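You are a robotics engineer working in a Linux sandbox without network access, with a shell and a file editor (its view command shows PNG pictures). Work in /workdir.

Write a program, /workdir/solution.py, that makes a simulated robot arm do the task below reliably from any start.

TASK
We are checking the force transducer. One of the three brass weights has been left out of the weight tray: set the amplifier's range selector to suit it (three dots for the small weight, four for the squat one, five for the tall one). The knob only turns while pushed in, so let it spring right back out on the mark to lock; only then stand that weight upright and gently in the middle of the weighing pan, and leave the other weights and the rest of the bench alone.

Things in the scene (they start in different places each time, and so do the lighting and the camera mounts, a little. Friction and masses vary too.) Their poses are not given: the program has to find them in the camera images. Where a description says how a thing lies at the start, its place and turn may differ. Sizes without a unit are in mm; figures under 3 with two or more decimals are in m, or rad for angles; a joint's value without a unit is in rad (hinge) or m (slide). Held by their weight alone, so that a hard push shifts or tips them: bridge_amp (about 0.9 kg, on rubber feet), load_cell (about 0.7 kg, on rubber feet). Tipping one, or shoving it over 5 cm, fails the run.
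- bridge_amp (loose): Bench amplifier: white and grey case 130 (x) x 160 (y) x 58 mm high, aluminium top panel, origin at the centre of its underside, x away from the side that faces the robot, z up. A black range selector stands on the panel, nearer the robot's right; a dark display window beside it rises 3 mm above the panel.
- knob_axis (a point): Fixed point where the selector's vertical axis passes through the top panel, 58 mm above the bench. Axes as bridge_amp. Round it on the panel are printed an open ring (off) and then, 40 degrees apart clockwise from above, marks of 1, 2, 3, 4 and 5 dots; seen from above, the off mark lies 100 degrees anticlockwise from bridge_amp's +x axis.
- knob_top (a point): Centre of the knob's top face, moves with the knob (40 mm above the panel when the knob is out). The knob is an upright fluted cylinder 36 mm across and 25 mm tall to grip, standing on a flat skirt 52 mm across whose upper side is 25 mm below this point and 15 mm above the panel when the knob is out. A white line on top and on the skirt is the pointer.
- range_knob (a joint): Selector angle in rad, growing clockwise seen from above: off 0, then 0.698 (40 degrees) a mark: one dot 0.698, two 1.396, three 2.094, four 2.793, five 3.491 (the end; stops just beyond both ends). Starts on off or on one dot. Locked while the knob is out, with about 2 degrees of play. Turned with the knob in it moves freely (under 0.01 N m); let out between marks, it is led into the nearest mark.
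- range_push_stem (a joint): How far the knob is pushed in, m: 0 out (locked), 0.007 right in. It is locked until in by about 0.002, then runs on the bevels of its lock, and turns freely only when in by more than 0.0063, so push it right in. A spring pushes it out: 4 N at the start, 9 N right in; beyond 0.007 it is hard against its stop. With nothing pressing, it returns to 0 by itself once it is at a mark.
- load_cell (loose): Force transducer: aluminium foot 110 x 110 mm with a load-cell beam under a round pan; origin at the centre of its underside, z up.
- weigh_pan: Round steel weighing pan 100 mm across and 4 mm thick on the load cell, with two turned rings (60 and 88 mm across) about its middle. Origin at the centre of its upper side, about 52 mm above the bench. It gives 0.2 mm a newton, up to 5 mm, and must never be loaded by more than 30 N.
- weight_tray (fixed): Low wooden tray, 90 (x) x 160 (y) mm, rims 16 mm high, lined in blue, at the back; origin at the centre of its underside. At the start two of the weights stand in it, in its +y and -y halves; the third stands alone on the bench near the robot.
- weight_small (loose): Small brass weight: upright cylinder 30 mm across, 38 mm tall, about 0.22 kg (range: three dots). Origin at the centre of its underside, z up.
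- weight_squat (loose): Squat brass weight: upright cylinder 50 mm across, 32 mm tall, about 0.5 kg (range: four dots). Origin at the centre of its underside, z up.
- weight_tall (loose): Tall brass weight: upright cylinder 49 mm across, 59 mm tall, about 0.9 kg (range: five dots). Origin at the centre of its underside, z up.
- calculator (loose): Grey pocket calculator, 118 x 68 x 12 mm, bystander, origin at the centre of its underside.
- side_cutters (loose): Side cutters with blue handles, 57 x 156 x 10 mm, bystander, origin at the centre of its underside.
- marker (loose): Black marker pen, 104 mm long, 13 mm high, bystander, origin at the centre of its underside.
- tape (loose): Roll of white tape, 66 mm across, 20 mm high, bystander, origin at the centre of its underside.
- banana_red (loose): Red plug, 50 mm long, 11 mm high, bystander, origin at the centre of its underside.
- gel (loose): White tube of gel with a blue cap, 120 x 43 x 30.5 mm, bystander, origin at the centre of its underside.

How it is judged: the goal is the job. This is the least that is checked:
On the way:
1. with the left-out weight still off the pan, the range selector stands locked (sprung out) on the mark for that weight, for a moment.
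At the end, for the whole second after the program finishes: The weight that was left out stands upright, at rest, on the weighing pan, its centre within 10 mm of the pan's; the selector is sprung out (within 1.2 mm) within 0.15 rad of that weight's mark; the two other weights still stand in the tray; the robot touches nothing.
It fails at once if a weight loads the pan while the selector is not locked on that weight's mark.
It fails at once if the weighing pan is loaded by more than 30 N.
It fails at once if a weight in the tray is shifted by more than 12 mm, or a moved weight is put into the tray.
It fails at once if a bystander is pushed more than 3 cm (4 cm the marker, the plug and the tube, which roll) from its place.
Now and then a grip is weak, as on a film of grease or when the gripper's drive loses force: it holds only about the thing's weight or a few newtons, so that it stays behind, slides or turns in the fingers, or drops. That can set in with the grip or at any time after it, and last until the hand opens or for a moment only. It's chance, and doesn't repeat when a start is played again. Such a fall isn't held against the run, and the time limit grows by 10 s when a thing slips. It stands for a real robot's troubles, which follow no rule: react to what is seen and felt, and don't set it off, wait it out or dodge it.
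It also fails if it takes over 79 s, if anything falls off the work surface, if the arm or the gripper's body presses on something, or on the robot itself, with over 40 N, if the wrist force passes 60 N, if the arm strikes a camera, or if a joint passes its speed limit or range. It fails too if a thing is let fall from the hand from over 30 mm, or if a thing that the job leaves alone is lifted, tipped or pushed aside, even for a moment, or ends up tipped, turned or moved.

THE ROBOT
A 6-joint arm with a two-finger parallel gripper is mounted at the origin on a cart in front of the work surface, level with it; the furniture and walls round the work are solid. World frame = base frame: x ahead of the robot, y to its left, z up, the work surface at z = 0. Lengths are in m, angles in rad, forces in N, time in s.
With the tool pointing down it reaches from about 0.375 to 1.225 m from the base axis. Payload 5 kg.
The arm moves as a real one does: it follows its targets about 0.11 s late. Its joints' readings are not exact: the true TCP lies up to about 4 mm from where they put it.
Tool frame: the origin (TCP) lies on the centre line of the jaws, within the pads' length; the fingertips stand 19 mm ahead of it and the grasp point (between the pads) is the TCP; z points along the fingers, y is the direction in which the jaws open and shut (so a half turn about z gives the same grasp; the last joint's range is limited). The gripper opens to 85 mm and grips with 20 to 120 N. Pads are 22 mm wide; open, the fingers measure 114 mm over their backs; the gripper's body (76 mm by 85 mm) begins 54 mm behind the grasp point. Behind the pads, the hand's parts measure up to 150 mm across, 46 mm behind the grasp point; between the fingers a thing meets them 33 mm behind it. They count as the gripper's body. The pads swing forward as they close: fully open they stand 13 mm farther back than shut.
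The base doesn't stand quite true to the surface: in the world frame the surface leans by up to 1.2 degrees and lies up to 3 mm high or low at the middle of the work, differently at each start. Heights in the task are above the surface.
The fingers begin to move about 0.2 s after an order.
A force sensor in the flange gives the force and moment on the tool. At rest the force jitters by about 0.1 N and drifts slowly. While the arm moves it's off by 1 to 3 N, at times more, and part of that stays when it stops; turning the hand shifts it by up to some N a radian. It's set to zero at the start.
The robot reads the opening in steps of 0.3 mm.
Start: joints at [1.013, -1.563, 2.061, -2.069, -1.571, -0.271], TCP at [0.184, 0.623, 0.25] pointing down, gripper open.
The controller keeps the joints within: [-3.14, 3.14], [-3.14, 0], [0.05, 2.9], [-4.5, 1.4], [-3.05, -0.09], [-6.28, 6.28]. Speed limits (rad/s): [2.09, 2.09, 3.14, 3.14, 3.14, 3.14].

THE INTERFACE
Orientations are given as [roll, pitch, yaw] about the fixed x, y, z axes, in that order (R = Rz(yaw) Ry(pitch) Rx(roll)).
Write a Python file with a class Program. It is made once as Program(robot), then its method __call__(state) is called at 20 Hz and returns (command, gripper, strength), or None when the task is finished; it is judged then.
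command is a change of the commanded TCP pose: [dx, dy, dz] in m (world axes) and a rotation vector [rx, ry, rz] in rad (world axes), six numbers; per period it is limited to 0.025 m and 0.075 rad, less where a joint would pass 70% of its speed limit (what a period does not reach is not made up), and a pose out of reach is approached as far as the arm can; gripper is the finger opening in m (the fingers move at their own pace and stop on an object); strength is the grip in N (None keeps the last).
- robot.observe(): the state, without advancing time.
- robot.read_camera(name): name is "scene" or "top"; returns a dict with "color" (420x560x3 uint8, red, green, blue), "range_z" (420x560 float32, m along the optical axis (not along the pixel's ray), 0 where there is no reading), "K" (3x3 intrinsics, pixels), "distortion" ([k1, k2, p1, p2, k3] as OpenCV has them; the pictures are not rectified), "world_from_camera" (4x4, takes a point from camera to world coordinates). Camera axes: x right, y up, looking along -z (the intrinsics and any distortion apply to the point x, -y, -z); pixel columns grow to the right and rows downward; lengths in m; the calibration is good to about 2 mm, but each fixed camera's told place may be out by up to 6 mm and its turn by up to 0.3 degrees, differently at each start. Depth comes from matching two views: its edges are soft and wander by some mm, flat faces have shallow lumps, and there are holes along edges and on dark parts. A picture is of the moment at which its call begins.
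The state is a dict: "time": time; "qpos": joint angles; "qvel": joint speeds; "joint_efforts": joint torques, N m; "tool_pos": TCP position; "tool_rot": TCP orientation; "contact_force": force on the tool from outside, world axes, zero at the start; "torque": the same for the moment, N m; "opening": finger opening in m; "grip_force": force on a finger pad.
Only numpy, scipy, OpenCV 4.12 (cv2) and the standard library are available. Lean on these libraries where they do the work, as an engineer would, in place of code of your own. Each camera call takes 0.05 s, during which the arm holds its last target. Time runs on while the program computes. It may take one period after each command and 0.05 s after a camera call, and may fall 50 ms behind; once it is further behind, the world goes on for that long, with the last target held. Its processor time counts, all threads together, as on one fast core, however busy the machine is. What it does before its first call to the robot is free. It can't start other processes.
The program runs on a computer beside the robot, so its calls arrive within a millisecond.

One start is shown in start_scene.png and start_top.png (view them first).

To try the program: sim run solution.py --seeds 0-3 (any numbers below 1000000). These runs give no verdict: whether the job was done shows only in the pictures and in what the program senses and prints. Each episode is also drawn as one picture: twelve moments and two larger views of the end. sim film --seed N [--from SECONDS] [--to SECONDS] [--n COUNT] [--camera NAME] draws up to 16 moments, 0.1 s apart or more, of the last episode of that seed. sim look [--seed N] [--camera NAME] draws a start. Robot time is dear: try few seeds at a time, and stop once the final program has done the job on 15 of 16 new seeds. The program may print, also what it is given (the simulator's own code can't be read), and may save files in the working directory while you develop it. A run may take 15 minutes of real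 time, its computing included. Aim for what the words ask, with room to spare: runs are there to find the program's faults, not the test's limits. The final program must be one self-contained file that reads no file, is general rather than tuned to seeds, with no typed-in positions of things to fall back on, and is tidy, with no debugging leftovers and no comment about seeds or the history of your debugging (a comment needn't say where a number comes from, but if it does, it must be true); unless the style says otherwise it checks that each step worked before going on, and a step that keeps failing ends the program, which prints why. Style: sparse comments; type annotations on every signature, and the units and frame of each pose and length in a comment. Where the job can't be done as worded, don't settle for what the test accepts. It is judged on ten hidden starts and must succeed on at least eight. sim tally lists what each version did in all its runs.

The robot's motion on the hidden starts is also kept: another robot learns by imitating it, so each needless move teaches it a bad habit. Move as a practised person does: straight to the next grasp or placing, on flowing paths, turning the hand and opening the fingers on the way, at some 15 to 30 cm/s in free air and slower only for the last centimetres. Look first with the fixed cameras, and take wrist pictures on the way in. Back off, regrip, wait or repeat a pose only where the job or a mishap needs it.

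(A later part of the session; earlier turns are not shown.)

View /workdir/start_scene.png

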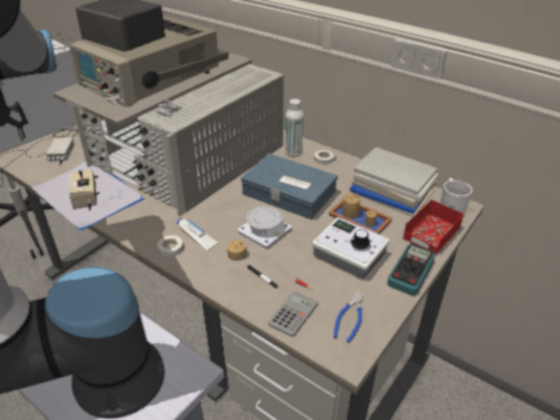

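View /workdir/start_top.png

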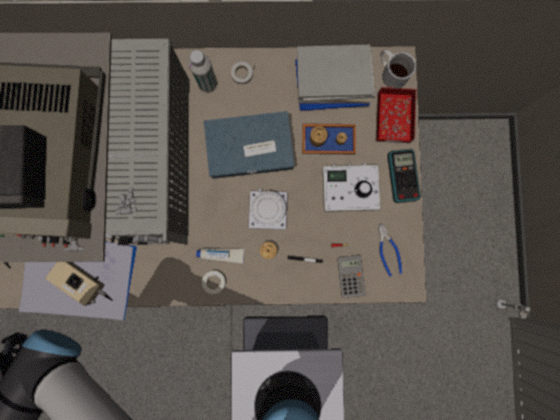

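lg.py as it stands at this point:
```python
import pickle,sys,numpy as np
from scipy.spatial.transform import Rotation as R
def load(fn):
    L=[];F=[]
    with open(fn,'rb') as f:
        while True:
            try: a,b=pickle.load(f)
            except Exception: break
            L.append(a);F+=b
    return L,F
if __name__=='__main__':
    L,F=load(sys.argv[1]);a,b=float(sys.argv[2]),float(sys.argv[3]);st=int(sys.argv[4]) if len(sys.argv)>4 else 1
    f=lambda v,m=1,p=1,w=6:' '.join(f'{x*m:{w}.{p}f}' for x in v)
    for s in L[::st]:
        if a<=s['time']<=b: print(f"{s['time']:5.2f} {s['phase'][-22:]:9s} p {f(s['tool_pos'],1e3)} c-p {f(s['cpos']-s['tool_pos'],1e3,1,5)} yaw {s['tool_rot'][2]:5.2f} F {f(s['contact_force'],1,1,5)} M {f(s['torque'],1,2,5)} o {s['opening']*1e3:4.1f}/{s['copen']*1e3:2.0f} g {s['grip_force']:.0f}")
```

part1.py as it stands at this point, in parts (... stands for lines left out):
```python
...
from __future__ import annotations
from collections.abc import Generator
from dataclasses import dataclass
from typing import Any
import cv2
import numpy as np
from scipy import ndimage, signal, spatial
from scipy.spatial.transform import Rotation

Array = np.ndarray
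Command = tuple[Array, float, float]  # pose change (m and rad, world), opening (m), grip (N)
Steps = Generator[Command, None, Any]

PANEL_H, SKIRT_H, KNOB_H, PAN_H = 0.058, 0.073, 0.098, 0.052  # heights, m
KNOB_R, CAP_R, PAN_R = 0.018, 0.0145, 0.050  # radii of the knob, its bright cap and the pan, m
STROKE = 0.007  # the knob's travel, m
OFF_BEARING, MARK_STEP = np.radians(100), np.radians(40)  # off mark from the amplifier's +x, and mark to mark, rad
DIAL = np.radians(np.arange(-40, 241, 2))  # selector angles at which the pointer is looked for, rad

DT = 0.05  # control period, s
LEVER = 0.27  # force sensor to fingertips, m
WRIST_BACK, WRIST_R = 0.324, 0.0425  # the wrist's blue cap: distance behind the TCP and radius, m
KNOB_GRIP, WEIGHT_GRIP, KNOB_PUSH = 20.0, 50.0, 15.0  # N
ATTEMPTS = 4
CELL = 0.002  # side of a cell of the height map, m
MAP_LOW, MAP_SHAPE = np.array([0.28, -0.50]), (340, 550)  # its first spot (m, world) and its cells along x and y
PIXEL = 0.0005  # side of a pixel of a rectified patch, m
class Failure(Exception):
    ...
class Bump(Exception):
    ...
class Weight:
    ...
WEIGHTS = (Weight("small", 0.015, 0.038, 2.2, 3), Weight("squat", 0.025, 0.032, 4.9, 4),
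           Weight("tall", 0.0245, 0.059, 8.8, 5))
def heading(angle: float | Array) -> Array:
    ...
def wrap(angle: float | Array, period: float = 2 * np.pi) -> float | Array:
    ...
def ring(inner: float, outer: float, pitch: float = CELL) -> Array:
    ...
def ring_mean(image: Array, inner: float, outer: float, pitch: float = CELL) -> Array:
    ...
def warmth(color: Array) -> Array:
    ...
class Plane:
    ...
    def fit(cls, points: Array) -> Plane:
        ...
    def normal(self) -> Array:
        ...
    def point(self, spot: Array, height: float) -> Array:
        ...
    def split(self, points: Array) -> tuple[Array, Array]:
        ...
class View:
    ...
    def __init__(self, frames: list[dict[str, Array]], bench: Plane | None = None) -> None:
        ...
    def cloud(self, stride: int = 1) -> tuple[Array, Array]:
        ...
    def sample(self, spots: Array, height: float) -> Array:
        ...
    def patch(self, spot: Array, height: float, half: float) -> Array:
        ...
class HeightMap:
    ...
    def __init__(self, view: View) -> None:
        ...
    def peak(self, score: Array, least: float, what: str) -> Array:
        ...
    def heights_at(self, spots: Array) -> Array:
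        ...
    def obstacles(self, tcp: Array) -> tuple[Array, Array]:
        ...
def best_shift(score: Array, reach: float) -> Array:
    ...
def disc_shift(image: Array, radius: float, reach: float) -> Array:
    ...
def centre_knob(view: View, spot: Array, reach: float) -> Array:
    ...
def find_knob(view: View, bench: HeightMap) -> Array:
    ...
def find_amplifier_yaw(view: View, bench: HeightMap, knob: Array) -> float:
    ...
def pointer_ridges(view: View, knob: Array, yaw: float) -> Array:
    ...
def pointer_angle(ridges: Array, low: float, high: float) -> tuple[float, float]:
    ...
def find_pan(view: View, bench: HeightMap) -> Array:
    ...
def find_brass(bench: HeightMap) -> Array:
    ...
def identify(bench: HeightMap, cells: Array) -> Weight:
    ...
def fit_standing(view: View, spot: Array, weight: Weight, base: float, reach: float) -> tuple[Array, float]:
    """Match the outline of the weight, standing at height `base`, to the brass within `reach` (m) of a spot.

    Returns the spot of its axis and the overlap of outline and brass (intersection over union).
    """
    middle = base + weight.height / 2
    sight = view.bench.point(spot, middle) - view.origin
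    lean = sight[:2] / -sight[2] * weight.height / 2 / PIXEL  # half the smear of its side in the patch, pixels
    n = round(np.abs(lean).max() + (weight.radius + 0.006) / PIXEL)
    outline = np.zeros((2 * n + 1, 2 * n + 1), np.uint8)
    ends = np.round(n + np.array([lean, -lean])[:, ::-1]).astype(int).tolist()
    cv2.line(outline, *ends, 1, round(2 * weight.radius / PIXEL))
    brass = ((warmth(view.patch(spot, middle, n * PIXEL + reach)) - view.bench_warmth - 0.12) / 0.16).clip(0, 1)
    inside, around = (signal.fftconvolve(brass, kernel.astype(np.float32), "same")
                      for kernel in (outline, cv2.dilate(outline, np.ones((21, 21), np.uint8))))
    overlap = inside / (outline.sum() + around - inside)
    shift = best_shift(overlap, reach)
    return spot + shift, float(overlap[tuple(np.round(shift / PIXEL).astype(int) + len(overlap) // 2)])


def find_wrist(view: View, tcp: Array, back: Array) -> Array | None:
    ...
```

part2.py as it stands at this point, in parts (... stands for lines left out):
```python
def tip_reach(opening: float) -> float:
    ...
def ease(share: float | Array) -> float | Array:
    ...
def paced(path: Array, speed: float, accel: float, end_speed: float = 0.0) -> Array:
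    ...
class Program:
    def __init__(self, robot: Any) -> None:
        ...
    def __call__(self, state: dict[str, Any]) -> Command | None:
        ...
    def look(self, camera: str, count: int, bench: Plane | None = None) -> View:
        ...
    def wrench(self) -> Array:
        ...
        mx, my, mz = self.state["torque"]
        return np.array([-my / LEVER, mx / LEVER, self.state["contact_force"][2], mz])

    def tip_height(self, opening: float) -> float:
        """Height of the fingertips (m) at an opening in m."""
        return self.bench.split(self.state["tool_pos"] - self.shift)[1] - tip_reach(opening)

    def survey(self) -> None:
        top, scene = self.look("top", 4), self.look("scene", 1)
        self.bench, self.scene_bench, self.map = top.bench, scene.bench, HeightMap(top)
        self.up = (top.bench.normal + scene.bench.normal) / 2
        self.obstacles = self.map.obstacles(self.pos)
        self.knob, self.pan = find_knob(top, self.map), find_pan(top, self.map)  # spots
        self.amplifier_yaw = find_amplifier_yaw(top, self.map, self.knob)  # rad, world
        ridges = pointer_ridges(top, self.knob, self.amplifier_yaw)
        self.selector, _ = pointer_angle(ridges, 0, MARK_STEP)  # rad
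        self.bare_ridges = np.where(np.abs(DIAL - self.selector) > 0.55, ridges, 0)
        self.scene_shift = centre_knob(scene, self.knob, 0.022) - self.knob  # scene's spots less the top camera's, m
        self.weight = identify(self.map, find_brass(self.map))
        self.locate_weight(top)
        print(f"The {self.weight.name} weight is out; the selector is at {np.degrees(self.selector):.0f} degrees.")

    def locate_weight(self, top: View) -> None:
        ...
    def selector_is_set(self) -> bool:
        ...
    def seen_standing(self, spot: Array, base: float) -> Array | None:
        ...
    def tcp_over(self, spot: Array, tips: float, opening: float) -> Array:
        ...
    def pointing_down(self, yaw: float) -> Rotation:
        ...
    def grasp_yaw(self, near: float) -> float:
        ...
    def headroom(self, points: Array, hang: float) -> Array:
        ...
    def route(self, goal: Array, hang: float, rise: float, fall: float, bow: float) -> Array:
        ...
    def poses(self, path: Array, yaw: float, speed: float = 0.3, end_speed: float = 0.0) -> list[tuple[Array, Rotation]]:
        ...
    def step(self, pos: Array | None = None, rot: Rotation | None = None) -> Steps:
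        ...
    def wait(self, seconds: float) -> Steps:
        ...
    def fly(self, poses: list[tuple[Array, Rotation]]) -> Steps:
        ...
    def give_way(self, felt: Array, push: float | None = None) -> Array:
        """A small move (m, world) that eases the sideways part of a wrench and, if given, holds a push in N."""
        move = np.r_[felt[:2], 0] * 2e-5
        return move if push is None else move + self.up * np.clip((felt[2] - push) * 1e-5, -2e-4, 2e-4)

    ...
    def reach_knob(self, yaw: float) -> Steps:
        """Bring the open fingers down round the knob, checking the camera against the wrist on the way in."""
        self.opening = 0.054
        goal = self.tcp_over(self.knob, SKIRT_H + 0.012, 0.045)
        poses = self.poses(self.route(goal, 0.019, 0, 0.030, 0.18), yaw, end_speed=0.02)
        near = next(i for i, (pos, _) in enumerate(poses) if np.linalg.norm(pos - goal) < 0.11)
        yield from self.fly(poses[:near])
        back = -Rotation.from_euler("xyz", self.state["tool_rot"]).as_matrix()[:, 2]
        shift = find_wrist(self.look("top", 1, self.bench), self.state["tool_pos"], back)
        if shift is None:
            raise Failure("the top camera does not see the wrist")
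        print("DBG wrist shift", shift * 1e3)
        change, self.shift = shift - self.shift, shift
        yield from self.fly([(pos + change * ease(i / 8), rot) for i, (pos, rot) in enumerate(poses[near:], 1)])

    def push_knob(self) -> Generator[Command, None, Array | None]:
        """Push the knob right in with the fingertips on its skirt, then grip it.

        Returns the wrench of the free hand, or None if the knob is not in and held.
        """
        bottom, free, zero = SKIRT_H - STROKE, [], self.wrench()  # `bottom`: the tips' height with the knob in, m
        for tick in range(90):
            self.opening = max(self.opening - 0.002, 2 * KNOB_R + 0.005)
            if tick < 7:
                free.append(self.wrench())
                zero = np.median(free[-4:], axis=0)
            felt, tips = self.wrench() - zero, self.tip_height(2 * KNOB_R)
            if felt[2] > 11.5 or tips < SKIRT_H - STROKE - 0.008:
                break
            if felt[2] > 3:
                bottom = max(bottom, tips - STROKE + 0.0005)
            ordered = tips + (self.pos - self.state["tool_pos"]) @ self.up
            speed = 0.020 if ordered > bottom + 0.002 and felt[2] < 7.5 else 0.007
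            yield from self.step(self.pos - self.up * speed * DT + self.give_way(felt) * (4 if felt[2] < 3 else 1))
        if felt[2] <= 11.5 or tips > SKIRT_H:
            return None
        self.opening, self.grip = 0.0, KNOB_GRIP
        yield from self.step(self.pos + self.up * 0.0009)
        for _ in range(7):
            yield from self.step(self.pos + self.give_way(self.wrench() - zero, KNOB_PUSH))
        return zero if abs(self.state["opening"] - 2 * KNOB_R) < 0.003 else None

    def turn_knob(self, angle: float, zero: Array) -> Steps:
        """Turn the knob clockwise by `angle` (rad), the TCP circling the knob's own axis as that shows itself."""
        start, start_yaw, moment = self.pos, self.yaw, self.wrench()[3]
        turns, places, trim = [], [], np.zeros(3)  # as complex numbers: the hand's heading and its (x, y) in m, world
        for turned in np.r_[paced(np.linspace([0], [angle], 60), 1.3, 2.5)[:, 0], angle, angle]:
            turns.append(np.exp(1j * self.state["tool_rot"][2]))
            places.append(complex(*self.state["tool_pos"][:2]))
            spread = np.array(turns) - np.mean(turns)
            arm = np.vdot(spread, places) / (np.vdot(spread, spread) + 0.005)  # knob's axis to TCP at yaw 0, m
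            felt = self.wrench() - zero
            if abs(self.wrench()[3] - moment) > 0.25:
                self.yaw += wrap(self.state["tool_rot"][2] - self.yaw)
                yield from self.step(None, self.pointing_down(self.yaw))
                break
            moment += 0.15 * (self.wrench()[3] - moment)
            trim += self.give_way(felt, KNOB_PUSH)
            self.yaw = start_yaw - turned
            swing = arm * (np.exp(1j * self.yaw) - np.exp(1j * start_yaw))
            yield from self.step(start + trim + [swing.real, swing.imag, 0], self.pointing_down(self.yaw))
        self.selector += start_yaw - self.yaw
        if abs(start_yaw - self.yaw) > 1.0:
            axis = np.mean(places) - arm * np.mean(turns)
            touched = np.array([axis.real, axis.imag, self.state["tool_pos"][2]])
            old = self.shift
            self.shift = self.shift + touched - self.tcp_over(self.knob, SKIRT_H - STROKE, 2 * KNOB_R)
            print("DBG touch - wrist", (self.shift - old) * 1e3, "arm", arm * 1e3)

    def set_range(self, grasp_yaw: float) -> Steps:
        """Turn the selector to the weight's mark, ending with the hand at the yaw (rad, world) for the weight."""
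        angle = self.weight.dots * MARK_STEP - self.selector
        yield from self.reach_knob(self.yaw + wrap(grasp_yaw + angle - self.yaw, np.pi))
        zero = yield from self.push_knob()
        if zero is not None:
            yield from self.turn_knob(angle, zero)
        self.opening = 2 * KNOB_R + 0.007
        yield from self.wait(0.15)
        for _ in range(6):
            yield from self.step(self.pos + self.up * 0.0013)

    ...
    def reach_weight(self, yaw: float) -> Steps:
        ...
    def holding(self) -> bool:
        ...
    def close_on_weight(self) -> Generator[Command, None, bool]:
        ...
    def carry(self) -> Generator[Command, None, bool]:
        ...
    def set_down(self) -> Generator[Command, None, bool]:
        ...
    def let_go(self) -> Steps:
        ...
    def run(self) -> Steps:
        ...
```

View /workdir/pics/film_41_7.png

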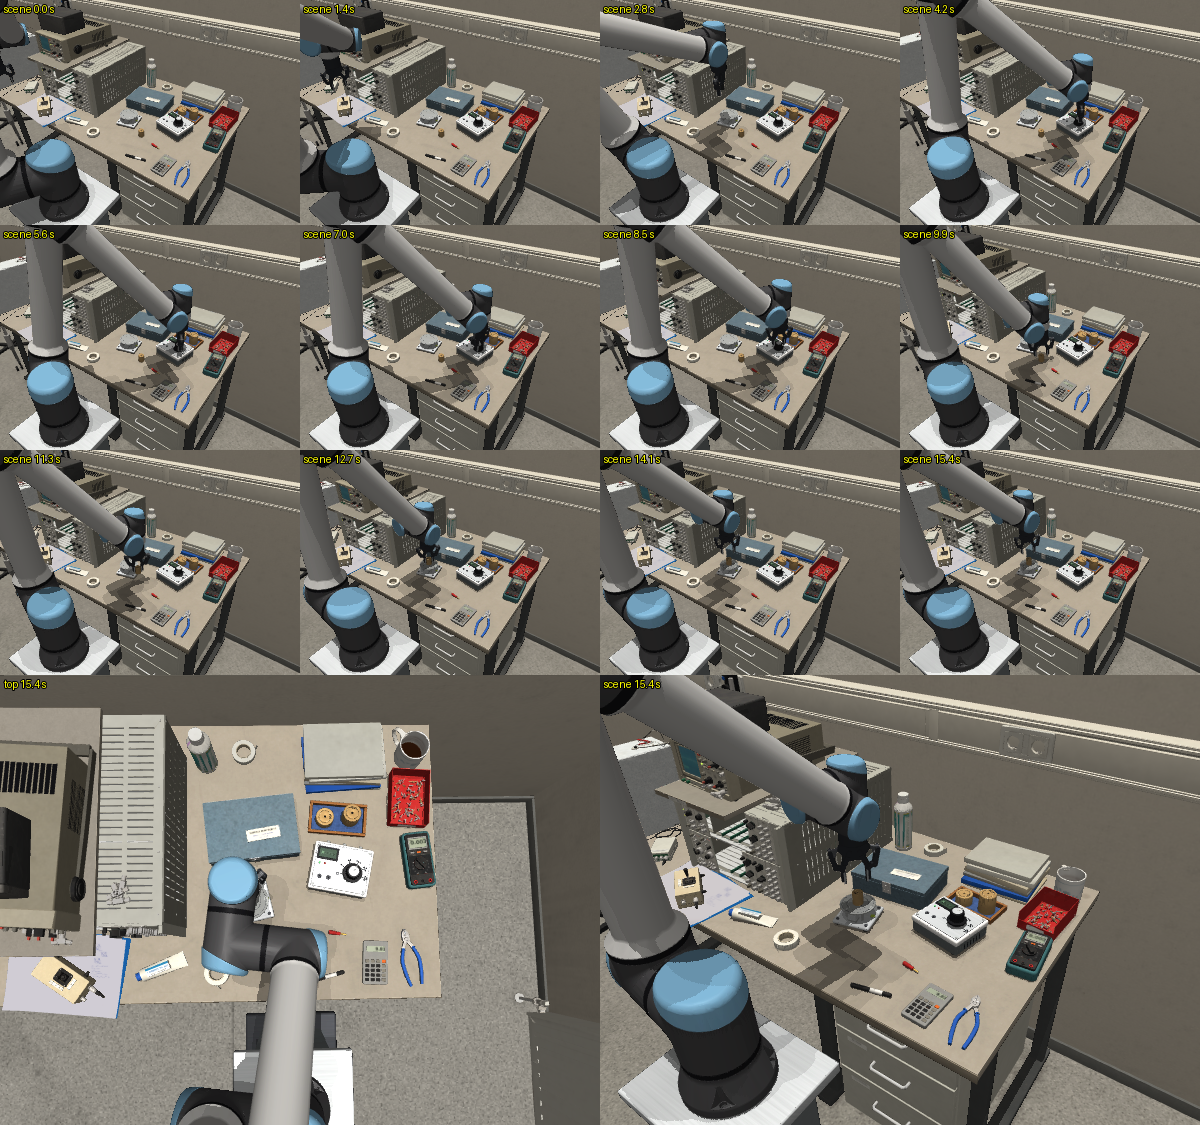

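```bash
cd /workdir; cat > t8.py <<'E'
from lg import *
from part1 import *
cols=[]
for fn in ['data/r221148_1753.pkl','data/r221149_1754.pkl','data/r221148_1756.pkl']:
    L,F=load(fn);T=View([f[2] for f in F[:4]]);S0=View([F[4][2]]);S=View([f[2] for f in F[-2:]],S0.bench);B=HeightMap(T)
    c=find_brass(B);w=identify(B,c);ws=B.spots[c].mean(0);pan=find_pan(T,B)
    for V,sp,b in((S0,ws,0),(S,pan,PAN_H)):
        p=V.patch(sp,b+w.height/2,.07);print(V.bench_warmth)
        cols.append(np.vstack([p[...,::-1].clip(0,255).astype('u1'),cv2.applyColorMap(((warmth(p)-V.bench_warmth+.3)/.8*255).clip(0,255).astype('u1'),cv2.COLORMAP_TURBO)]))
cv2.imwrite('t.png',np.hstack(cols))
E
python3 t8.py
```

View /workdir/t.png

```text
0.20282009
0.1998867
0.15070239
0.1507637
0.16660416
0.1658967
```

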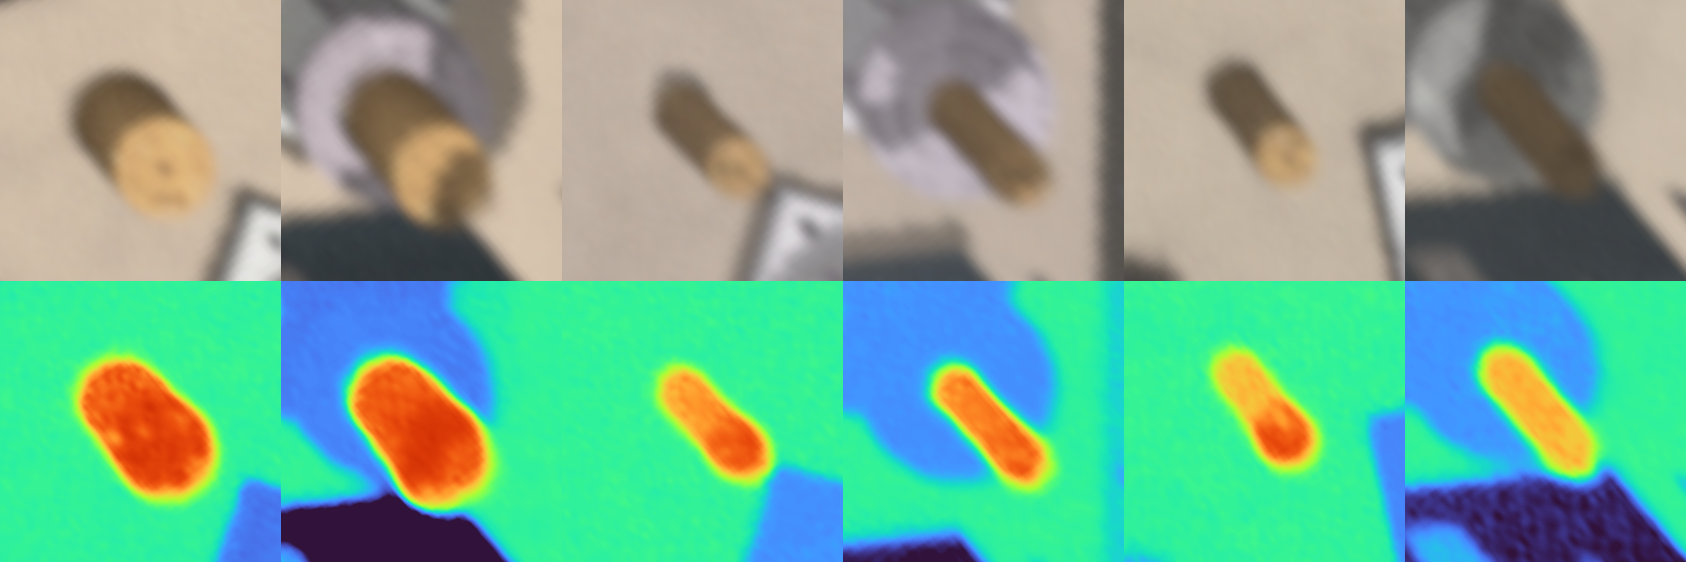

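```bash
cd /workdir; python3 - <<'E'
s=open('part1.py').read()
s=s.replace("view.bench_warmth - 0.12) / 0.16).clip(0, 1)","view.bench_warmth - 0.06) / 0.16).clip(0, 1)")
open('part1.py','w').write(s)
s=open('part2.py').read()
def rep(a,b):
    global s
    assert a in s,a
    s=s.replace(a,b)
rep('''        self.scene_shift = centre_knob(scene, self.knob, 0.022) - self.knob  # scene's spots less the top camera's, m
''','')
rep('''        self.locate_weight(top)
        print''','''        self.locate_weight(top)
        self.scene_shift = fit_standing(scene, self.weight_spot, self.weight, 0, 0.025)[0] - self.weight_spot  # m
        print''')
rep("move = np.r_[felt[:2], 0] * 2e-5","move = np.r_[felt[:2], 0] * 1.3e-5")
rep("+ 0.005)  # knob's","+ 0.012)  # knob's")
rep("self.opening = 0.054","self.opening = 0.058")
rep("0.019, 0, 0.030, 0.18)","0.019, 0, 0.045, 0.16)")
rep("np.linalg.norm(pos - goal) < 0.11","np.linalg.norm(pos - goal) < 0.045")
rep("ease(i / 8)","ease(i / 4)")
a=s.index("    def push_knob");b=s.index("    def turn_knob")
s=s[:a]+'''    def straddle_knob(self) -> Generator[Command, None, Array]:
        """Narrow the fingers to the knob while sinking towards its skirt, and centre on it if one touches first.

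        Returns the wrench of the free hand.
        """
        jaw, free, aside = self.rot.apply([0, 1, 0]), [], 0.0  # `aside`: m still to go along the jaws
        touched = False
        for tick in range(30):
            self.opening = max(self.opening - max(0.001, 0.25 * (self.opening - KNOB_WIDTH)), KNOB_WIDTH + 0.002)
            if tick < 6:
                free.append(self.wrench())
                zero = np.median(free[-3:], axis=0)
            side = (self.wrench() - zero)[:2] @ jaw[:2]
            if abs(side) > 1.2 and tick >= 6 and not touched:
                touched, aside = True, np.sign(side) * (self.state["opening"] - KNOB_WIDTH) / 2 + side * 1e-4
            if self.state["opening"] < KNOB_WIDTH + 0.0026 and abs(aside) < 1e-6:
                break
            move = np.clip(aside, -0.002, 0.002)
            aside -= move
            sink = np.clip(self.ordered_tips() - SKIRT_H - 0.001, 0, 0.015 * DT)
            yield from self.step(self.pos + jaw * move - self.up * sink)
        return zero

    def push_knob(self, zero: Array) -> Generator[Command, None, bool]:
        """Push the knob right in with the fingertips on its skirt and grip it; `zero` is the free hand's wrench."""
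        bottom, bearing = SKIRT_H - STROKE, 0  # the tips' height with the knob in (m); periods spent on the skirt
        while (felt := self.wrench() - zero)[2] < 11.5:
            tips = self.tip_height(KNOB_WIDTH)
            if tips < SKIRT_H - STROKE - 0.008:
                return False
            if felt[2] > 3:
                bottom, bearing = max(bottom, tips - STROKE + 0.0005), bearing + 1
            if bearing > 2:
                self.opening = max(self.opening - 0.0006, 0.030)
            speed = 0.018 if self.ordered_tips() > bottom + 0.002 and felt[2] < 7.5 else 0.007
            yield from self.step(self.pos - self.up * speed * DT + 2 * self.give_way(felt))
        yield from self.step(self.pos + self.up * 0.0009)
        for tick in range(20):
            if tick > 2 and self.state["grip_force"] > 0.8 * KNOB_GRIP:
                break
            self.opening = max(self.opening - 0.0006, 0.030)
            yield from self.step(self.pos + self.give_way(self.wrench() - zero, KNOB_PUSH))
        self.opening = 0.030
        return self.tip_height(KNOB_WIDTH) < SKIRT_H and abs(self.state["opening"] - KNOB_WIDTH) < 0.003

'''+s[b:]
rep('''        zero = yield from self.push_knob()
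        if zero is not None:
            yield from self.turn_knob(angle, zero)
        self.opening = 2 * KNOB_R + 0.007
        yield from self.wait(0.15)
        for _ in range(6):
            yield from self.step(self.pos + self.up * 0.0013)
''','''        zero = yield from self.straddle_knob()
        if (yield from self.push_knob(zero)):
            yield from self.turn_knob(angle, zero)
        self.opening = KNOB_WIDTH + 0.008
        yield from self.wait(0.15)
        start = self.state["tool_pos"]
        for rise in np.linspace(0, STROKE, 6):
            yield from self.step(start + self.up * rise)
''')
rep('''    def survey''','''    def ordered_tips(self) -> float:
        """The height (m) that the fingertips have been ordered to, with the knob between them."""
        return self.bench.split(self.pos - self.shift)[1] - tip_reach(KNOB_WIDTH)

    def survey''')
rep("SKIRT_H - STROKE, 2 * KNOB_R)","SKIRT_H - STROKE, KNOB_WIDTH)")
rep("        self.opening = 0.058","        self.opening, self.grip = 0.058, KNOB_GRIP")
open('part2.py','w').write(s)
s=open('part1.py').read()
rep("STROKE = 0.007","KNOB_WIDTH = 0.0355  # opening that grips the knob's flutes, m\nSTROKE = 0.007")
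open('part1.py','w').write(s)
E
cat part1.py part2.py logger.py > dbg.py; sim run dbg.py --seeds 8-15 | tee out.txt | grep -v drawn
```

```text
seed 8: ran (16.95 s, 0.2 s of it while the program computed)
  peaks (forces smoothed over 0.04 s; joint_speed as a share of its limit): {'wrist_N': 16.88, 'joint_speed': 0.41}
  printed:
    /workdir/data/r221323_1887.pkl
    The squat weight is out; the selector is at 0 degrees.
    DBG wrist shift [ 5.49977144  2.98313596 -5.08959536]
    DBG touch - wrist [-3.60553557  1.42782026 -2.07809497] arm (2.867183819808323-0.19996509843012958j)
    DBG pointer 164.0 0.1155010461807251 amp moved [0. 0.]
    DBG set True
    DBG touchdown gap -0.31918715970351286 5.867064001283019
    DBG ok True
    DBG scene [ 2.  -3.5] 0.7312750338061952
seed 9: ran (16.93 s, 0.18 s of it while the program computed)
  peaks (forces smoothed over 0.04 s; joint_speed as a share of its limit): {'wrist_N': 16.97, 'joint_speed': 0.41}
  printed:
    /workdir/data/r221323_1888.pkl
    The tall weight is out; the selector is at 40 degrees.
    DBG wrist shift [-5.00923824 -1.50499446 -1.12947104]
    DBG touch - wrist [-0.83143645  1.85285313  1.58218363] arm (0.1325682968798241-0.1143658016587434j)
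    DBG pointer 192.00000000000003 0.13696837425231934 amp moved [ 0.5 -1. ]
    DBG set True
    DBG touchdown gap -0.8827576428833 7.2826128730840605
    DBG ok True
    DBG scene [ 1.  -0.5] 0.8625379368410634
seed 10: ran (17.02 s, 0.17 s of it while the program computed)
  peaks (forces smoothed over 0.04 s; joint_speed as a share of its limit): {'wrist_N': 18.43, 'joint_speed': 0.41}
  printed:
    /workdir/data/r221322_1889.pkl
    The squat weight is out; the selector is at 0 degrees.
    DBG wrist shift [ 3.98786675  0.0160797  -1.39382744]
    DBG touch - wrist [-3.37673589 -0.44058619 -1.55026518] arm (3.3252823467541566-0.17443264932999383j)
    DBG pointer 158.0 0.26692986488342285 amp moved [0. 0.]
    DBG set True
    DBG touchdown gap -0.32254528543040895 4.2991521479745
    DBG ok True
    DBG scene [ 1.5 -3. ] 0.7772555360510989
seed 11: ran (14.99 s, 0.19 s of it while the program computed)
  peaks (forces smoothed over 0.04 s; joint_speed as a share of its limit): {'wrist_N': 23.06, 'joint_speed': 0.41}
  printed:
    /workdir/data/r221322_1886.pkl
    The tall weight is out; the selector is at 40 degrees.
    DBG wrist shift [ 8.01667095 -4.01690831 -2.2800917 ]
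    DBG touch - wrist [1.18637905 6.20353876 0.44036615] arm (-3.440630827679728-0.1502000528247726j)
    DBG pointer 192.00000000000003 0.20767700672149658 amp moved [ 1.  -1.5]
    DBG set True
    DBG ok False
    DBG scene [-15. -15.] 0.0
seed 12: ran (16.47 s, 0.17 s of it while the program computed)
  peaks (forces smoothed over 0.04 s; joint_speed as a share of its limit): {'wrist_N': 17.58, 'joint_speed': 0.41}
  printed:
    /workdir/data/r221376_1918.pkl
    The small weight is out; the selector is at 40 degrees.
    DBG wrist shift [ 4.52813064 -2.01486366 -1.46853107]
    DBG touch - wrist [-3.26015704  1.06423044 -1.06213214] arm (-2.841549266219055+0.14169594117450401j)
    DBG pointer 124.0 0.1678829789161682 amp moved [0. 0.]
    DBG set True
    DBG touchdown gap -0.27176658629514405 2.8920503282483327
    DBG ok True
    DBG scene [-4.  -2.5] 0.5355205314586122
seed 13: ran (16.64 s, 0.19 s of it while the program computed)
  peaks (forces smoothed over 0.04 s; joint_speed as a share of its limit): {'wrist_N': 22.52, 'joint_speed': 0.41}
  printed:
    /workdir/data/r221379_1928.pkl
    The squat weight is out; the selector is at 0 degrees.
    DBG wrist shift [ 0.48661964 -0.98731911 -2.39853893]
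    DBG touch - wrist [-4.04754472  1.81474379  1.00476293] arm (2.9923162720929013-0.13101429330447673j)
    DBG pointer 164.0 0.23722988367080688 amp moved [ 0.5 -0.5]
    DBG set True
    DBG touchdown gap -0.7302959242722201 4.738769522873495
    DBG ok True
    DBG scene [ 0.5 -2. ] 0.8285470349905482
seed 14: ran (16.72 s, 0.22 s of it while the program computed)
  peaks (forces smoothed over 0.04 s; joint_speed as a share of its limit): {'wrist_N': 17.8, 'joint_speed': 0.41}
  printed:
    /workdir/data/r221401_1948.pkl
    The small weight is out; the selector is at 0 degrees.
    DBG wrist shift [ 4.53183275 -6.01565064 -2.55748043]
    DBG touch - wrist [-3.14032375  2.2555974  -1.45731728] arm (3.721238140869272-0.10878822103523561j)
    DBG pointer 122.0 0.3755757808685303 amp moved [0. 0.]
    DBG set True
    DBG touchdown gap -0.21734130859257794 3.6375474248506707
    DBG ok True
    DBG scene [ 1.5 -1.5] 0.7643756753333166
seed 15: ran (16.42 s, 0.07 s of it while the program computed)
  peaks (forces smoothed over 0.04 s; joint_speed as a share of its limit): {'wrist_N': 20.35, 'joint_speed': 0.41}
  printed:
    /workdir/data/r221416_1959.pkl
    The squat weight is out; the selector is at 20 degrees.
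    DBG wrist shift [ 2.01716024 -2.94723983 -2.75191191]
    DBG touch - wrist [-0.56289956  2.05356199 -0.06342405] arm (0.39142644224811657-0.0821849042386188j)
    DBG pointer 156.0 0.15286904573440552 amp moved [ 0.5 -0.5]
    DBG set True
    DBG touchdown gap 0.41895150378612467 3.944659441821956
    DBG ok True
    DBG scene [ 0.5 -3.5] 0.7956889633503541
8 run
```

```bash
cd /workdir; python3 lg.py data/r221322_1886.pkl 11.3 14|cut -c1-160; python3 lg.py data/r221322_1886.pkl 4.3 6.6|cut -c1-160; sim film --seed 11 --from 11.8 --to 13.6 --n 12
```

```text
11.34 reach_weight/fly p  444.9   37.2   89.5 c-p  -0.9   1.9 -18.2 yaw -2.36 F   2.2   6.0   1.6 M  0.12  0.09 -0.00 o 71.0/71 g 0
11.39 reach_weight/fly p  444.5   38.3   84.5 c-p  -0.4   0.7 -22.6 yaw -2.36 F   1.2   5.2   1.5 M  0.07  0.05 -0.00 o 71.0/71 g 0
11.44 reach_weight/fly p  444.4   38.8   78.4 c-p  -0.2   0.2 -25.8 yaw -2.36 F   0.8   5.2   0.6 M  0.03  0.04 -0.01 o 71.0/71 g 0
11.49 reach_weight/fly p  444.5   38.9   70.9 c-p  -0.2   0.0 -25.9 yaw -2.36 F   1.5   5.2   1.1 M  0.01  0.02 -0.00 o 71.0/71 g 0
11.54 reach_weight/fly p  444.5   38.9   62.4 c-p  -0.2  -0.0 -23.2 yaw -2.36 F   1.8   5.4  -0.5 M  0.01  0.02 -0.01 o 71.0/71 g 0
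11.59 reach_weight/fly p  444.4   38.9   54.0 c-p  -0.1  -0.0 -18.6 yaw -2.36 F   1.5   5.1  -1.2 M  0.00  0.03 -0.00 o 71.0/71 g 0
11.64 reach_weight/fly p  444.3   38.8   46.7 c-p   0.0  -0.0 -13.3 yaw -2.36 F   2.9   4.8  -0.1 M  0.01  0.03 -0.01 o 71.0/71 g 0
11.69 reach_weight/fly p  444.2   38.8   41.0 c-p   0.1  -0.0  -9.7 yaw -2.36 F   3.3   5.1  -1.1 M -0.00  0.02 -0.01 o 71.0/71 g 0
11.74           p  444.1   38.8   36.9 c-p   0.2  -0.0  -5.6 yaw -2.36 F   3.6   4.9  -0.9 M  0.01  0.03 -0.01 o 71.0/ 0 g 0
11.79 close_on_weight p  444.1   38.8   34.0 c-p   0.2  -0.0  -2.7 yaw -2.36 F   3.1   4.7   0.0 M -0.00  0.02 -0.00 o 71.0/ 0 g 0
11.99 close_on_weight p  444.3   38.8   31.3 c-p   0.1  -0.0  -0.0 yaw -2.36 F   2.4   5.5   0.6 M  0.00  0.02 -0.00 o 65.3/ 0 g 0
12.04 close_on_weight p  444.3   38.8   31.3 c-p   0.0   0.0   0.0 yaw -2.36 F   2.2   5.5   0.5 M  0.01  0.03  0.00 o 57.9/ 0 g 0
12.09 close_on_weight p  444.2   38.9   31.2 c-p   0.1  -0.1   0.1 yaw -2.36 F   2.0   4.8   0.5 M -0.07  0.09 -0.00 o 50.6/ 0 g 0
12.14 carry     p  444.6   38.7   31.5 c-p  -0.3   0.1   2.2 yaw -2.36 F   0.3   6.2   7.6 M  0.51  0.89  0.00 o 48.1/ 0 g 50
12.19 carry     p  444.5   38.7   31.5 c-p  -0.2   0.1   4.5 yaw -2.36 F   4.3   5.5  -1.4 M  0.07 -0.31 -0.00 o 48.1/ 0 g 52
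12.24 carry     p  444.0   38.9   32.1 c-p   0.3  -0.0   7.2 yaw -2.36 F   2.2   5.2  -9.6 M  0.05  0.10  0.00 o 47.9/ 0 g 53
12.29 carry     p  443.7   39.0   33.5 c-p   0.6  -0.1  11.7 yaw -2.36 F   2.2   4.9  -9.5 M  0.05  0.06 -0.00 o 47.9/ 0 g 53
12.34 carry     p  443.6   39.0   36.0 c-p   0.5  -0.1  17.1 yaw -2.36 F   1.2   5.1  -8.7 M  0.15  0.17 -0.00 o 47.9/ 0 g 53
12.39 carry     p  443.6   39.1   39.9 c-p   0.5  -0.0  22.6 yaw -2.36 F   2.6   5.4  -8.1 M  0.27  0.07 -0.01 o 47.9/ 0 g 52
12.44 carry     p  443.6   39.1   45.7 c-p   0.5   0.0  27.4 yaw -2.36 F   2.6   5.7  -8.6 M  0.03  0.06 -0.00 o 47.6/ 0 g 52
12.49 carry     p  443.5   39.1   53.1 c-p   0.4   0.0  29.4 yaw -2.36 F   1.6   4.0  -7.5 M  0.04  0.08 -0.00 o 47.3/ 0 g 52
12.54 carry     p  443.6   39.1   62.0 c-p   0.3   0.1  28.0 yaw -2.36 F   1.3   4.1  -5.5 M  0.07  0.14 -0.01 o 46.5/ 0 g 52
12.59 let_go/wait p  443.7   39.2   71.5 c-p   0.2   0.0  18.6 yaw -2.36 F   2.2   4.9   0.9 M  0.03  0.08 -0.01 o 43.5/71 g 0
12.64 let_go/wait p  444.1   39.1   80.3 c-p  -0.2   0.1   9.7 yaw -2.36 F   1.8   4.5   2.2 M  0.01 -0.01 -0.00 o 35.9/71 g 0
12.69 let_go/wait p  444.5   39.1   86.0 c-p  -0.6   0.2   4.0 yaw -2.36 F   2.4   4.3   0.8 M  0.02 -0.01 -0.01 o 28.0/71 g 0
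12.74 let_go/wait p  444.4   39.1   88.6 c-p  -0.5   0.1   1.4 yaw -2.36 F   2.5   5.1   0.4 M  0.01  0.02 -0.00 o 19.9/71 g 0
12.79 let_go/wait p  444.3   39.1   89.6 c-p  -0.3   0.1   0.4 yaw -2.36 F   2.6   5.2   0.2 M  0.02  0.03 -0.00 o 12.0/71 g 0
12.84 let_go/fly p  444.1   39.2   89.9 c-p  -0.2   0.1   1.5 yaw -2.36 F   2.0   5.3  -0.2 M  0.01  0.03  0.00 o 17.7/71 g 0
12.89 let_go/fly p  444.0   39.2   90.1 c-p  -0.1   0.1   3.4 yaw -2.36 F   2.6   5.2  -0.2 M  0.02  0.02 -0.01 o 25.0/71 g 0
12.94 let_go/fly p  443.9   39.2   90.6 c-p  -0.0   0.1   6.9 yaw -2.36 F   1.7   5.2  -0.8 M  0.01  0.03 -0.01 o 32.6/71 g 0
12.99 let_go/fly p  443.8   39.2   91.9 c-p   0.0   0.1  11.5 yaw -2.36 F   2.2   4.7  -1.3 M  0.02  0.03 -0.01 o 40.0/71 g 0
13.04 let_go/fly p  443.7   39.3   94.3 c-p   0.0   0.1  16.5 yaw -2.36 F   2.4   4.5  -0.9 M  0.02  0.03 -0.01 o 47.6/71 g 0
13.09 let_go/fly p  443.6   39.3   98.3 c-p   0.1   0.1  21.6 yaw -2.36 F   2.0   4.7  -0.6 M  0.02  0.03 -0.00 o 54.9/71 g 0
13.14 let_go/fly p  443.6   39.3  103.9 c-p   0.0   0.2  26.3 yaw -2.36 F   1.4   4.5  -1.0 M  0.01  0.02  0.00 o 62.3/71 g 0
13.19 let_go/fly p  443.6   39.4  111.1 c-p  -0.0   0.2  28.2 yaw -2.36 F   2.6   4.0  -0.8 M  0.02  0.03 -0.00 o 69.4/71 g 0
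13.24 let_go/fly p  443.6   39.4  119.8 c-p  -0.1   0.2  26.9 yaw -2.36 F   0.4   5.6   1.0 M  0.02  0.02 -0.00 o 71.0/71 g 0
13.29 let_go/fly p  443.7   39.4  129.0 c-p  -0.3   0.2  23.6 yaw -2.36 F   1.6   4.6   0.8 M  0.01  0.02 -0.01 o 71.0/71 g 0
13.34 let_go/fly p  443.8   39.5  137.6 c-p  -0.4   0.2  19.0 yaw -2.36 F   2.3   5.9   0.1 M  0.01  0.02 -0.00 o 71.0/71 g 0
13.39 let_go/fly p  443.8   39.5  145.1 c-p  -0.4   0.2  13.6 yaw -2.36 F   2.4   5.6   0.9 M  0.02  0.02 -0.00 o 71.0/71 g 0
13.44 let_go/fly p  443.8   39.6  150.9 c-p  -0.4   0.2   9.1 yaw -2.36 F   2.6   5.0   0.2 M  0.01  0.02 -0.01 o 71.0/71 g 0
13.49 let_go/wait p  443.8   39.6  155.0 c-p  -0.4   0.1   5.0 yaw -2.36 F   2.0   4.4   1.1 M  0.02  0.01 -0.01 o 71.0/71 g 0
13.54 let_go/wait p  443.7   39.6  157.7 c-p  -0.3   0.1   2.3 yaw -2.36 F   2.0   5.2   0.9 M  0.02  0.02 -0.00 o 71.0/71 g 0
13.59           p  443.7   39.6  159.1 c-p  -0.3   0.1   0.9 yaw -2.36 F   1.4   5.0   0.6 M  0.02  0.02 -0.01 o 71.0/71 g 0
 4.34 et_range/straddle_knob p  567.9 -224.5  107.3 c-p   0.6  -0.3  -8.1 yaw  0.44 F  -1.6   1.2  -0.8 M  0.02 -0.02  0.03 o 57.9/52 g 0
 4.39 et_range/straddle_knob p  568.1 -224.6  103.5 c-p   0.4  -0.2  -5.1 yaw  0.44 F  -1.4   2.0  -0.4 M  0.03 -0.02  0.03 o 57.9/48 g 0
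 4.44 et_range/straddle_knob p  568.2 -224.7  101.0 c-p   0.3  -0.2  -3.3 yaw  0.44 F  -2.1   1.7  -0.2 M  0.04 -0.01  0.03 o 57.9/45 g 0
 4.49 et_range/straddle_knob p  568.3 -224.7   99.6 c-p   0.2  -0.1  -2.6 yaw  0.44 F  -1.8   1.1   0.2 M  0.03 -0.01  0.03 o 57.9/43 g 0
 4.54 et_range/straddle_knob p  568.4 -224.8   98.6 c-p   0.1  -0.1  -2.4 yaw  0.44 F  -1.8   1.9   0.4 M  0.03 -0.00  0.02 o 57.9/41 g 0
 4.59 et_range/straddle_knob p  568.4 -224.8   97.7 c-p   0.1  -0.0  -2.3 yaw  0.44 F  -1.9   1.2   0.6 M  0.04 -0.01  0.02 o 53.0/40 g 0
 4.64 et_range/straddle_knob p  568.5 -224.8   97.0 c-p  -0.8   1.8  -2.3 yaw  0.44 F  -4.3   5.3   4.8 M  1.25  0.62  0.05 o 48.4/39 g 2
 4.69 et_range/straddle_knob p  568.3 -224.5   96.1 c-p  -1.5   3.3  -2.2 yaw  0.44 F  -3.2   2.3   2.3 M  0.51  0.26  0.03 o 45.2/38 g 1
 4.74 et_range/straddle_knob p  568.0 -223.9   95.4 c-p  -2.1   4.5  -2.3 yaw  0.44 F  -2.2   2.1   0.5 M  0.12  0.03  0.03 o 42.7/38 g 0
 4.79 et_range/straddle_knob p  567.5 -222.7   94.7 c-p  -2.0   4.2  -2.3 yaw  0.44 F  -1.8   1.3   0.9 M -0.03 -0.02  0.03 o 40.8/38 g 0
 4.84 et_range/straddle_knob p  566.8 -221.3   94.0 c-p  -1.3   2.7  -2.3 yaw  0.44 F  -1.8   1.1   0.5 M  0.06 -0.00  0.02 o 39.4/38 g 0
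 4.89 et_range/straddle_knob p  566.2 -219.9   93.2 c-p  -0.6   1.4  -2.3 yaw  0.44 F  -2.1   1.2   0.5 M  0.08  0.02  0.02 o 38.6/38 g 0
 4.94 set_range/push_knob p  566.1 -219.5   92.7 c-p  -0.5   0.8  -2.7 yaw  0.44 F   0.2  -3.5   4.1 M -1.27 -0.53 -0.00 o 37.5/38 g 2
 4.99 set_range/push_knob p  566.2 -219.4   92.2 c-p  -0.5   0.5  -3.1 yaw  0.44 F   0.2  -4.5   4.6 M -1.51 -0.63 -0.01 o 37.5/38 g 3
 5.04 set_range/push_knob p  566.2 -219.4   91.5 c-p  -0.5   0.4  -3.4 yaw  0.44 F  -0.2  -4.3   5.7 M -1.46 -0.60 -0.01 o 37.5/37 g 3
 5.09 set_range/push_knob p  566.3 -219.5   90.7 c-p  -0.5   0.3  -2.9 yaw  0.44 F  -1.3  -3.2   5.7 M -1.30 -0.55 -0.01 o 37.5/36 g 2
 5.14 set_range/push_knob p  566.3 -219.6   89.8 c-p  -0.4   0.3  -2.4 yaw  0.44 F  -0.7  -2.6   5.1 M -1.16 -0.55  0.01 o 37.5/36 g 2
 5.19 set_range/push_knob p  566.3 -219.6   89.1 c-p  -0.4   0.3  -2.0 yaw  0.44 F  -0.2  -2.4   4.9 M -1.06 -0.51  0.00 o 37.5/35 g 2
 5.24 set_range/push_knob p  566.3 -219.7   88.5 c-p  -0.3   0.3  -1.7 yaw  0.44 F  -0.5  -1.7   4.7 M -0.72 -0.36  0.01 o 37.5/34 g 2
 5.29 set_range/push_knob p  566.4 -219.9   88.2 c-p  -0.4   0.3  -1.7 yaw  0.44 F  -0.5  -2.3   5.0 M -1.03 -0.41 -0.00 o 37.0/34 g 3
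 5.34 set_range/push_knob p  566.5 -220.1   87.9 c-p  -0.5   0.4  -1.8 yaw  0.44 F  -0.2  -3.5   5.6 M -1.35 -0.52 -0.00 o 36.4/33 g 3
 5.39 set_range/push_knob p  566.6 -220.2   87.5 c-p  -0.5   0.4  -1.8 yaw  0.44 F  -0.8  -2.5   5.6 M -1.23 -0.48  0.00 o 35.9/33 g 5
 5.44 set_range/push_knob p  566.6 -220.2   87.1 c-p  -0.5   0.3  -1.8 yaw  0.44 F  -0.9  -2.2   5.9 M -0.99 -0.43  0.00 o 35.4/32 g 16
 5.49 set_range/push_knob p  566.6 -220.3   86.7 c-p  -0.4   0.3  -1.7 yaw  0.44 F  -0.8  -1.4   6.0 M -0.72 -0.35  0.00 o 35.4/31 g 20
 5.54 set_range/push_knob p  566.6 -220.3   86.4 c-p  -0.4   0.3  -1.7 yaw  0.44 F  -1.2  -0.3   6.6 M -0.49 -0.29  0.01 o 35.4/31 g 20
 5.59 set_range/push_knob p  566.6 -220.4   86.0 c-p  -0.4   0.3  -1.6 yaw  0.44 F  -1.7  -0.1   6.5 M -0.30 -0.23  0.01 o 35.4/30 g 20
 5.64 set_range/push_knob p  566.7 -220.4   85.6 c-p  -0.4   0.3  -1.6 yaw  0.44 F  -2.1   0.6   6.9 M -0.16 -0.18  0.02 o 35.4/30 g 20
 5.69 set_range/push_knob p  566.7 -220.4   85.2 c-p  -0.4   0.3  -1.6 yaw  0.44 F  -1.6   0.4   7.0 M -0.05 -0.11  0.02 o 35.4/30 g 20
 5.74 set_range/push_knob p  566.7 -220.4   84.9 c-p  -0.4   0.3  -1.6 yaw  0.44 F  -2.1   0.1   7.6 M  0.02 -0.06  0.02 o 35.4/30 g 20
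 5.79 set_range/push_knob p  566.7 -220.4   84.5 c-p  -0.4   0.3  -1.6 yaw  0.44 F  -2.0   0.7   7.6 M  0.06 -0.01  0.02 o 35.4/30 g 20
 5.84 set_range/push_knob p  566.7 -220.4   84.2 c-p  -0.4   0.3  -1.6 yaw  0.44 F  -2.0   0.9   7.9 M  0.09  0.03  0.02 o 35.4/30 g 21
 5.89 set_range/push_knob p  566.7 -220.4   83.8 c-p  -0.4   0.3  -1.6 yaw  0.44 F  -2.0   0.8   8.6 M  0.11  0.07  0.02 o 35.4/30 g 21
 5.94 set_range/push_knob p  566.7 -220.4   83.5 c-p  -0.4   0.4  -1.6 yaw  0.44 F  -2.2   0.9   8.6 M  0.12  0.10  0.01 o 35.4/30 g 21
 5.99 set_range/push_knob p  566.7 -220.4   83.1 c-p  -0.4   0.4  -1.6 yaw  0.44 F  -2.2   1.1   8.7 M  0.13  0.12  0.02 o 35.4/30 g 21
 6.04 set_range/push_knob p  566.7 -220.4   82.8 c-p  -0.5   0.4  -1.6 yaw  0.44 F  -2.8   1.2   8.9 M  0.14  0.14  0.02 o 35.4/30 g 21
 6.09 set_range/push_knob p  566.8 -220.5   82.6 c-p  -0.5   0.4  -0.5 yaw  0.44 F  -6.3   3.7  19.4 M  0.93  1.19  0.03 o 35.4/30 g 23
 6.14 set_range/push_knob p  566.8 -220.5   82.4 c-p  -0.7   0.5  -0.3 yaw  0.44 F  -9.1   5.9  25.1 M  1.50  2.00  0.04 o 35.4/30 g 25
 6.19 set_range/push_knob p  566.8 -220.5   82.6 c-p  -0.7   0.5  -0.3 yaw  0.44 F  -7.1   4.5  18.8 M  1.03  1.44  0.04 o 35.4/30 g 23
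 6.24 set_range/push_knob p  566.7 -220.4   82.7 c-p  -0.7   0.5  -0.5 yaw  0.44 F  -3.7   2.0  11.8 M  0.32  0.49  0.02 o 35.4/30 g 21
 6.29 set_range/turn_knob p  566.7 -220.4   82.8 c-p  -0.6   0.5  -0.6 yaw  0.44 F  -2.1   0.6   9.1 M -0.08 -0.10  0.02 o 35.4/30 g 21
 6.34 set_range/turn_knob p  566.6 -220.4   82.8 c-p  -0.6   0.5  -0.8 yaw  0.44 F  -1.2   0.4   8.6 M -0.09 -0.16  0.03 o 35.4/30 g 21
 6.39 set_range/turn_knob p  566.6 -220.4   82.8 c-p  -0.6   0.5  -0.8 yaw  0.43 F  -1.9   0.9   8.8 M -0.04 -0.19  0.03 o 35.4/30 g 21
 6.44 set_range/turn_knob p  566.6 -220.4   82.7 c-p  -0.6   0.4  -0.8 yaw  0.42 F  -1.8   1.1   9.0 M  0.03 -0.16  0.03 o 35.4/30 g 21
 6.49 set_range/turn_knob p  566.6 -220.4   82.7 c-p  -0.6   0.4  -0.8 yaw  0.41 F  -3.4   2.1  10.7 M  0.30  0.11  0.04 o 35.4/30 g 21
 6.54 set_range/turn_knob p  566.6 -220.4   82.7 c-p  -0.6   0.5  -0.8 yaw  0.40 F  -3.7   3.3  13.1 M  0.57  0.39  0.04 o 35.4/30 g 22
 6.59 set_range/turn_knob p  566.6 -220.3   82.6 c-p  -0.6   0.5  -0.8 yaw  0.38 F  -4.5   4.8  15.1 M  0.88  0.65  0.05 o 35.4/30 g 22
picture: /workdir/pics/part_0_11.png
```

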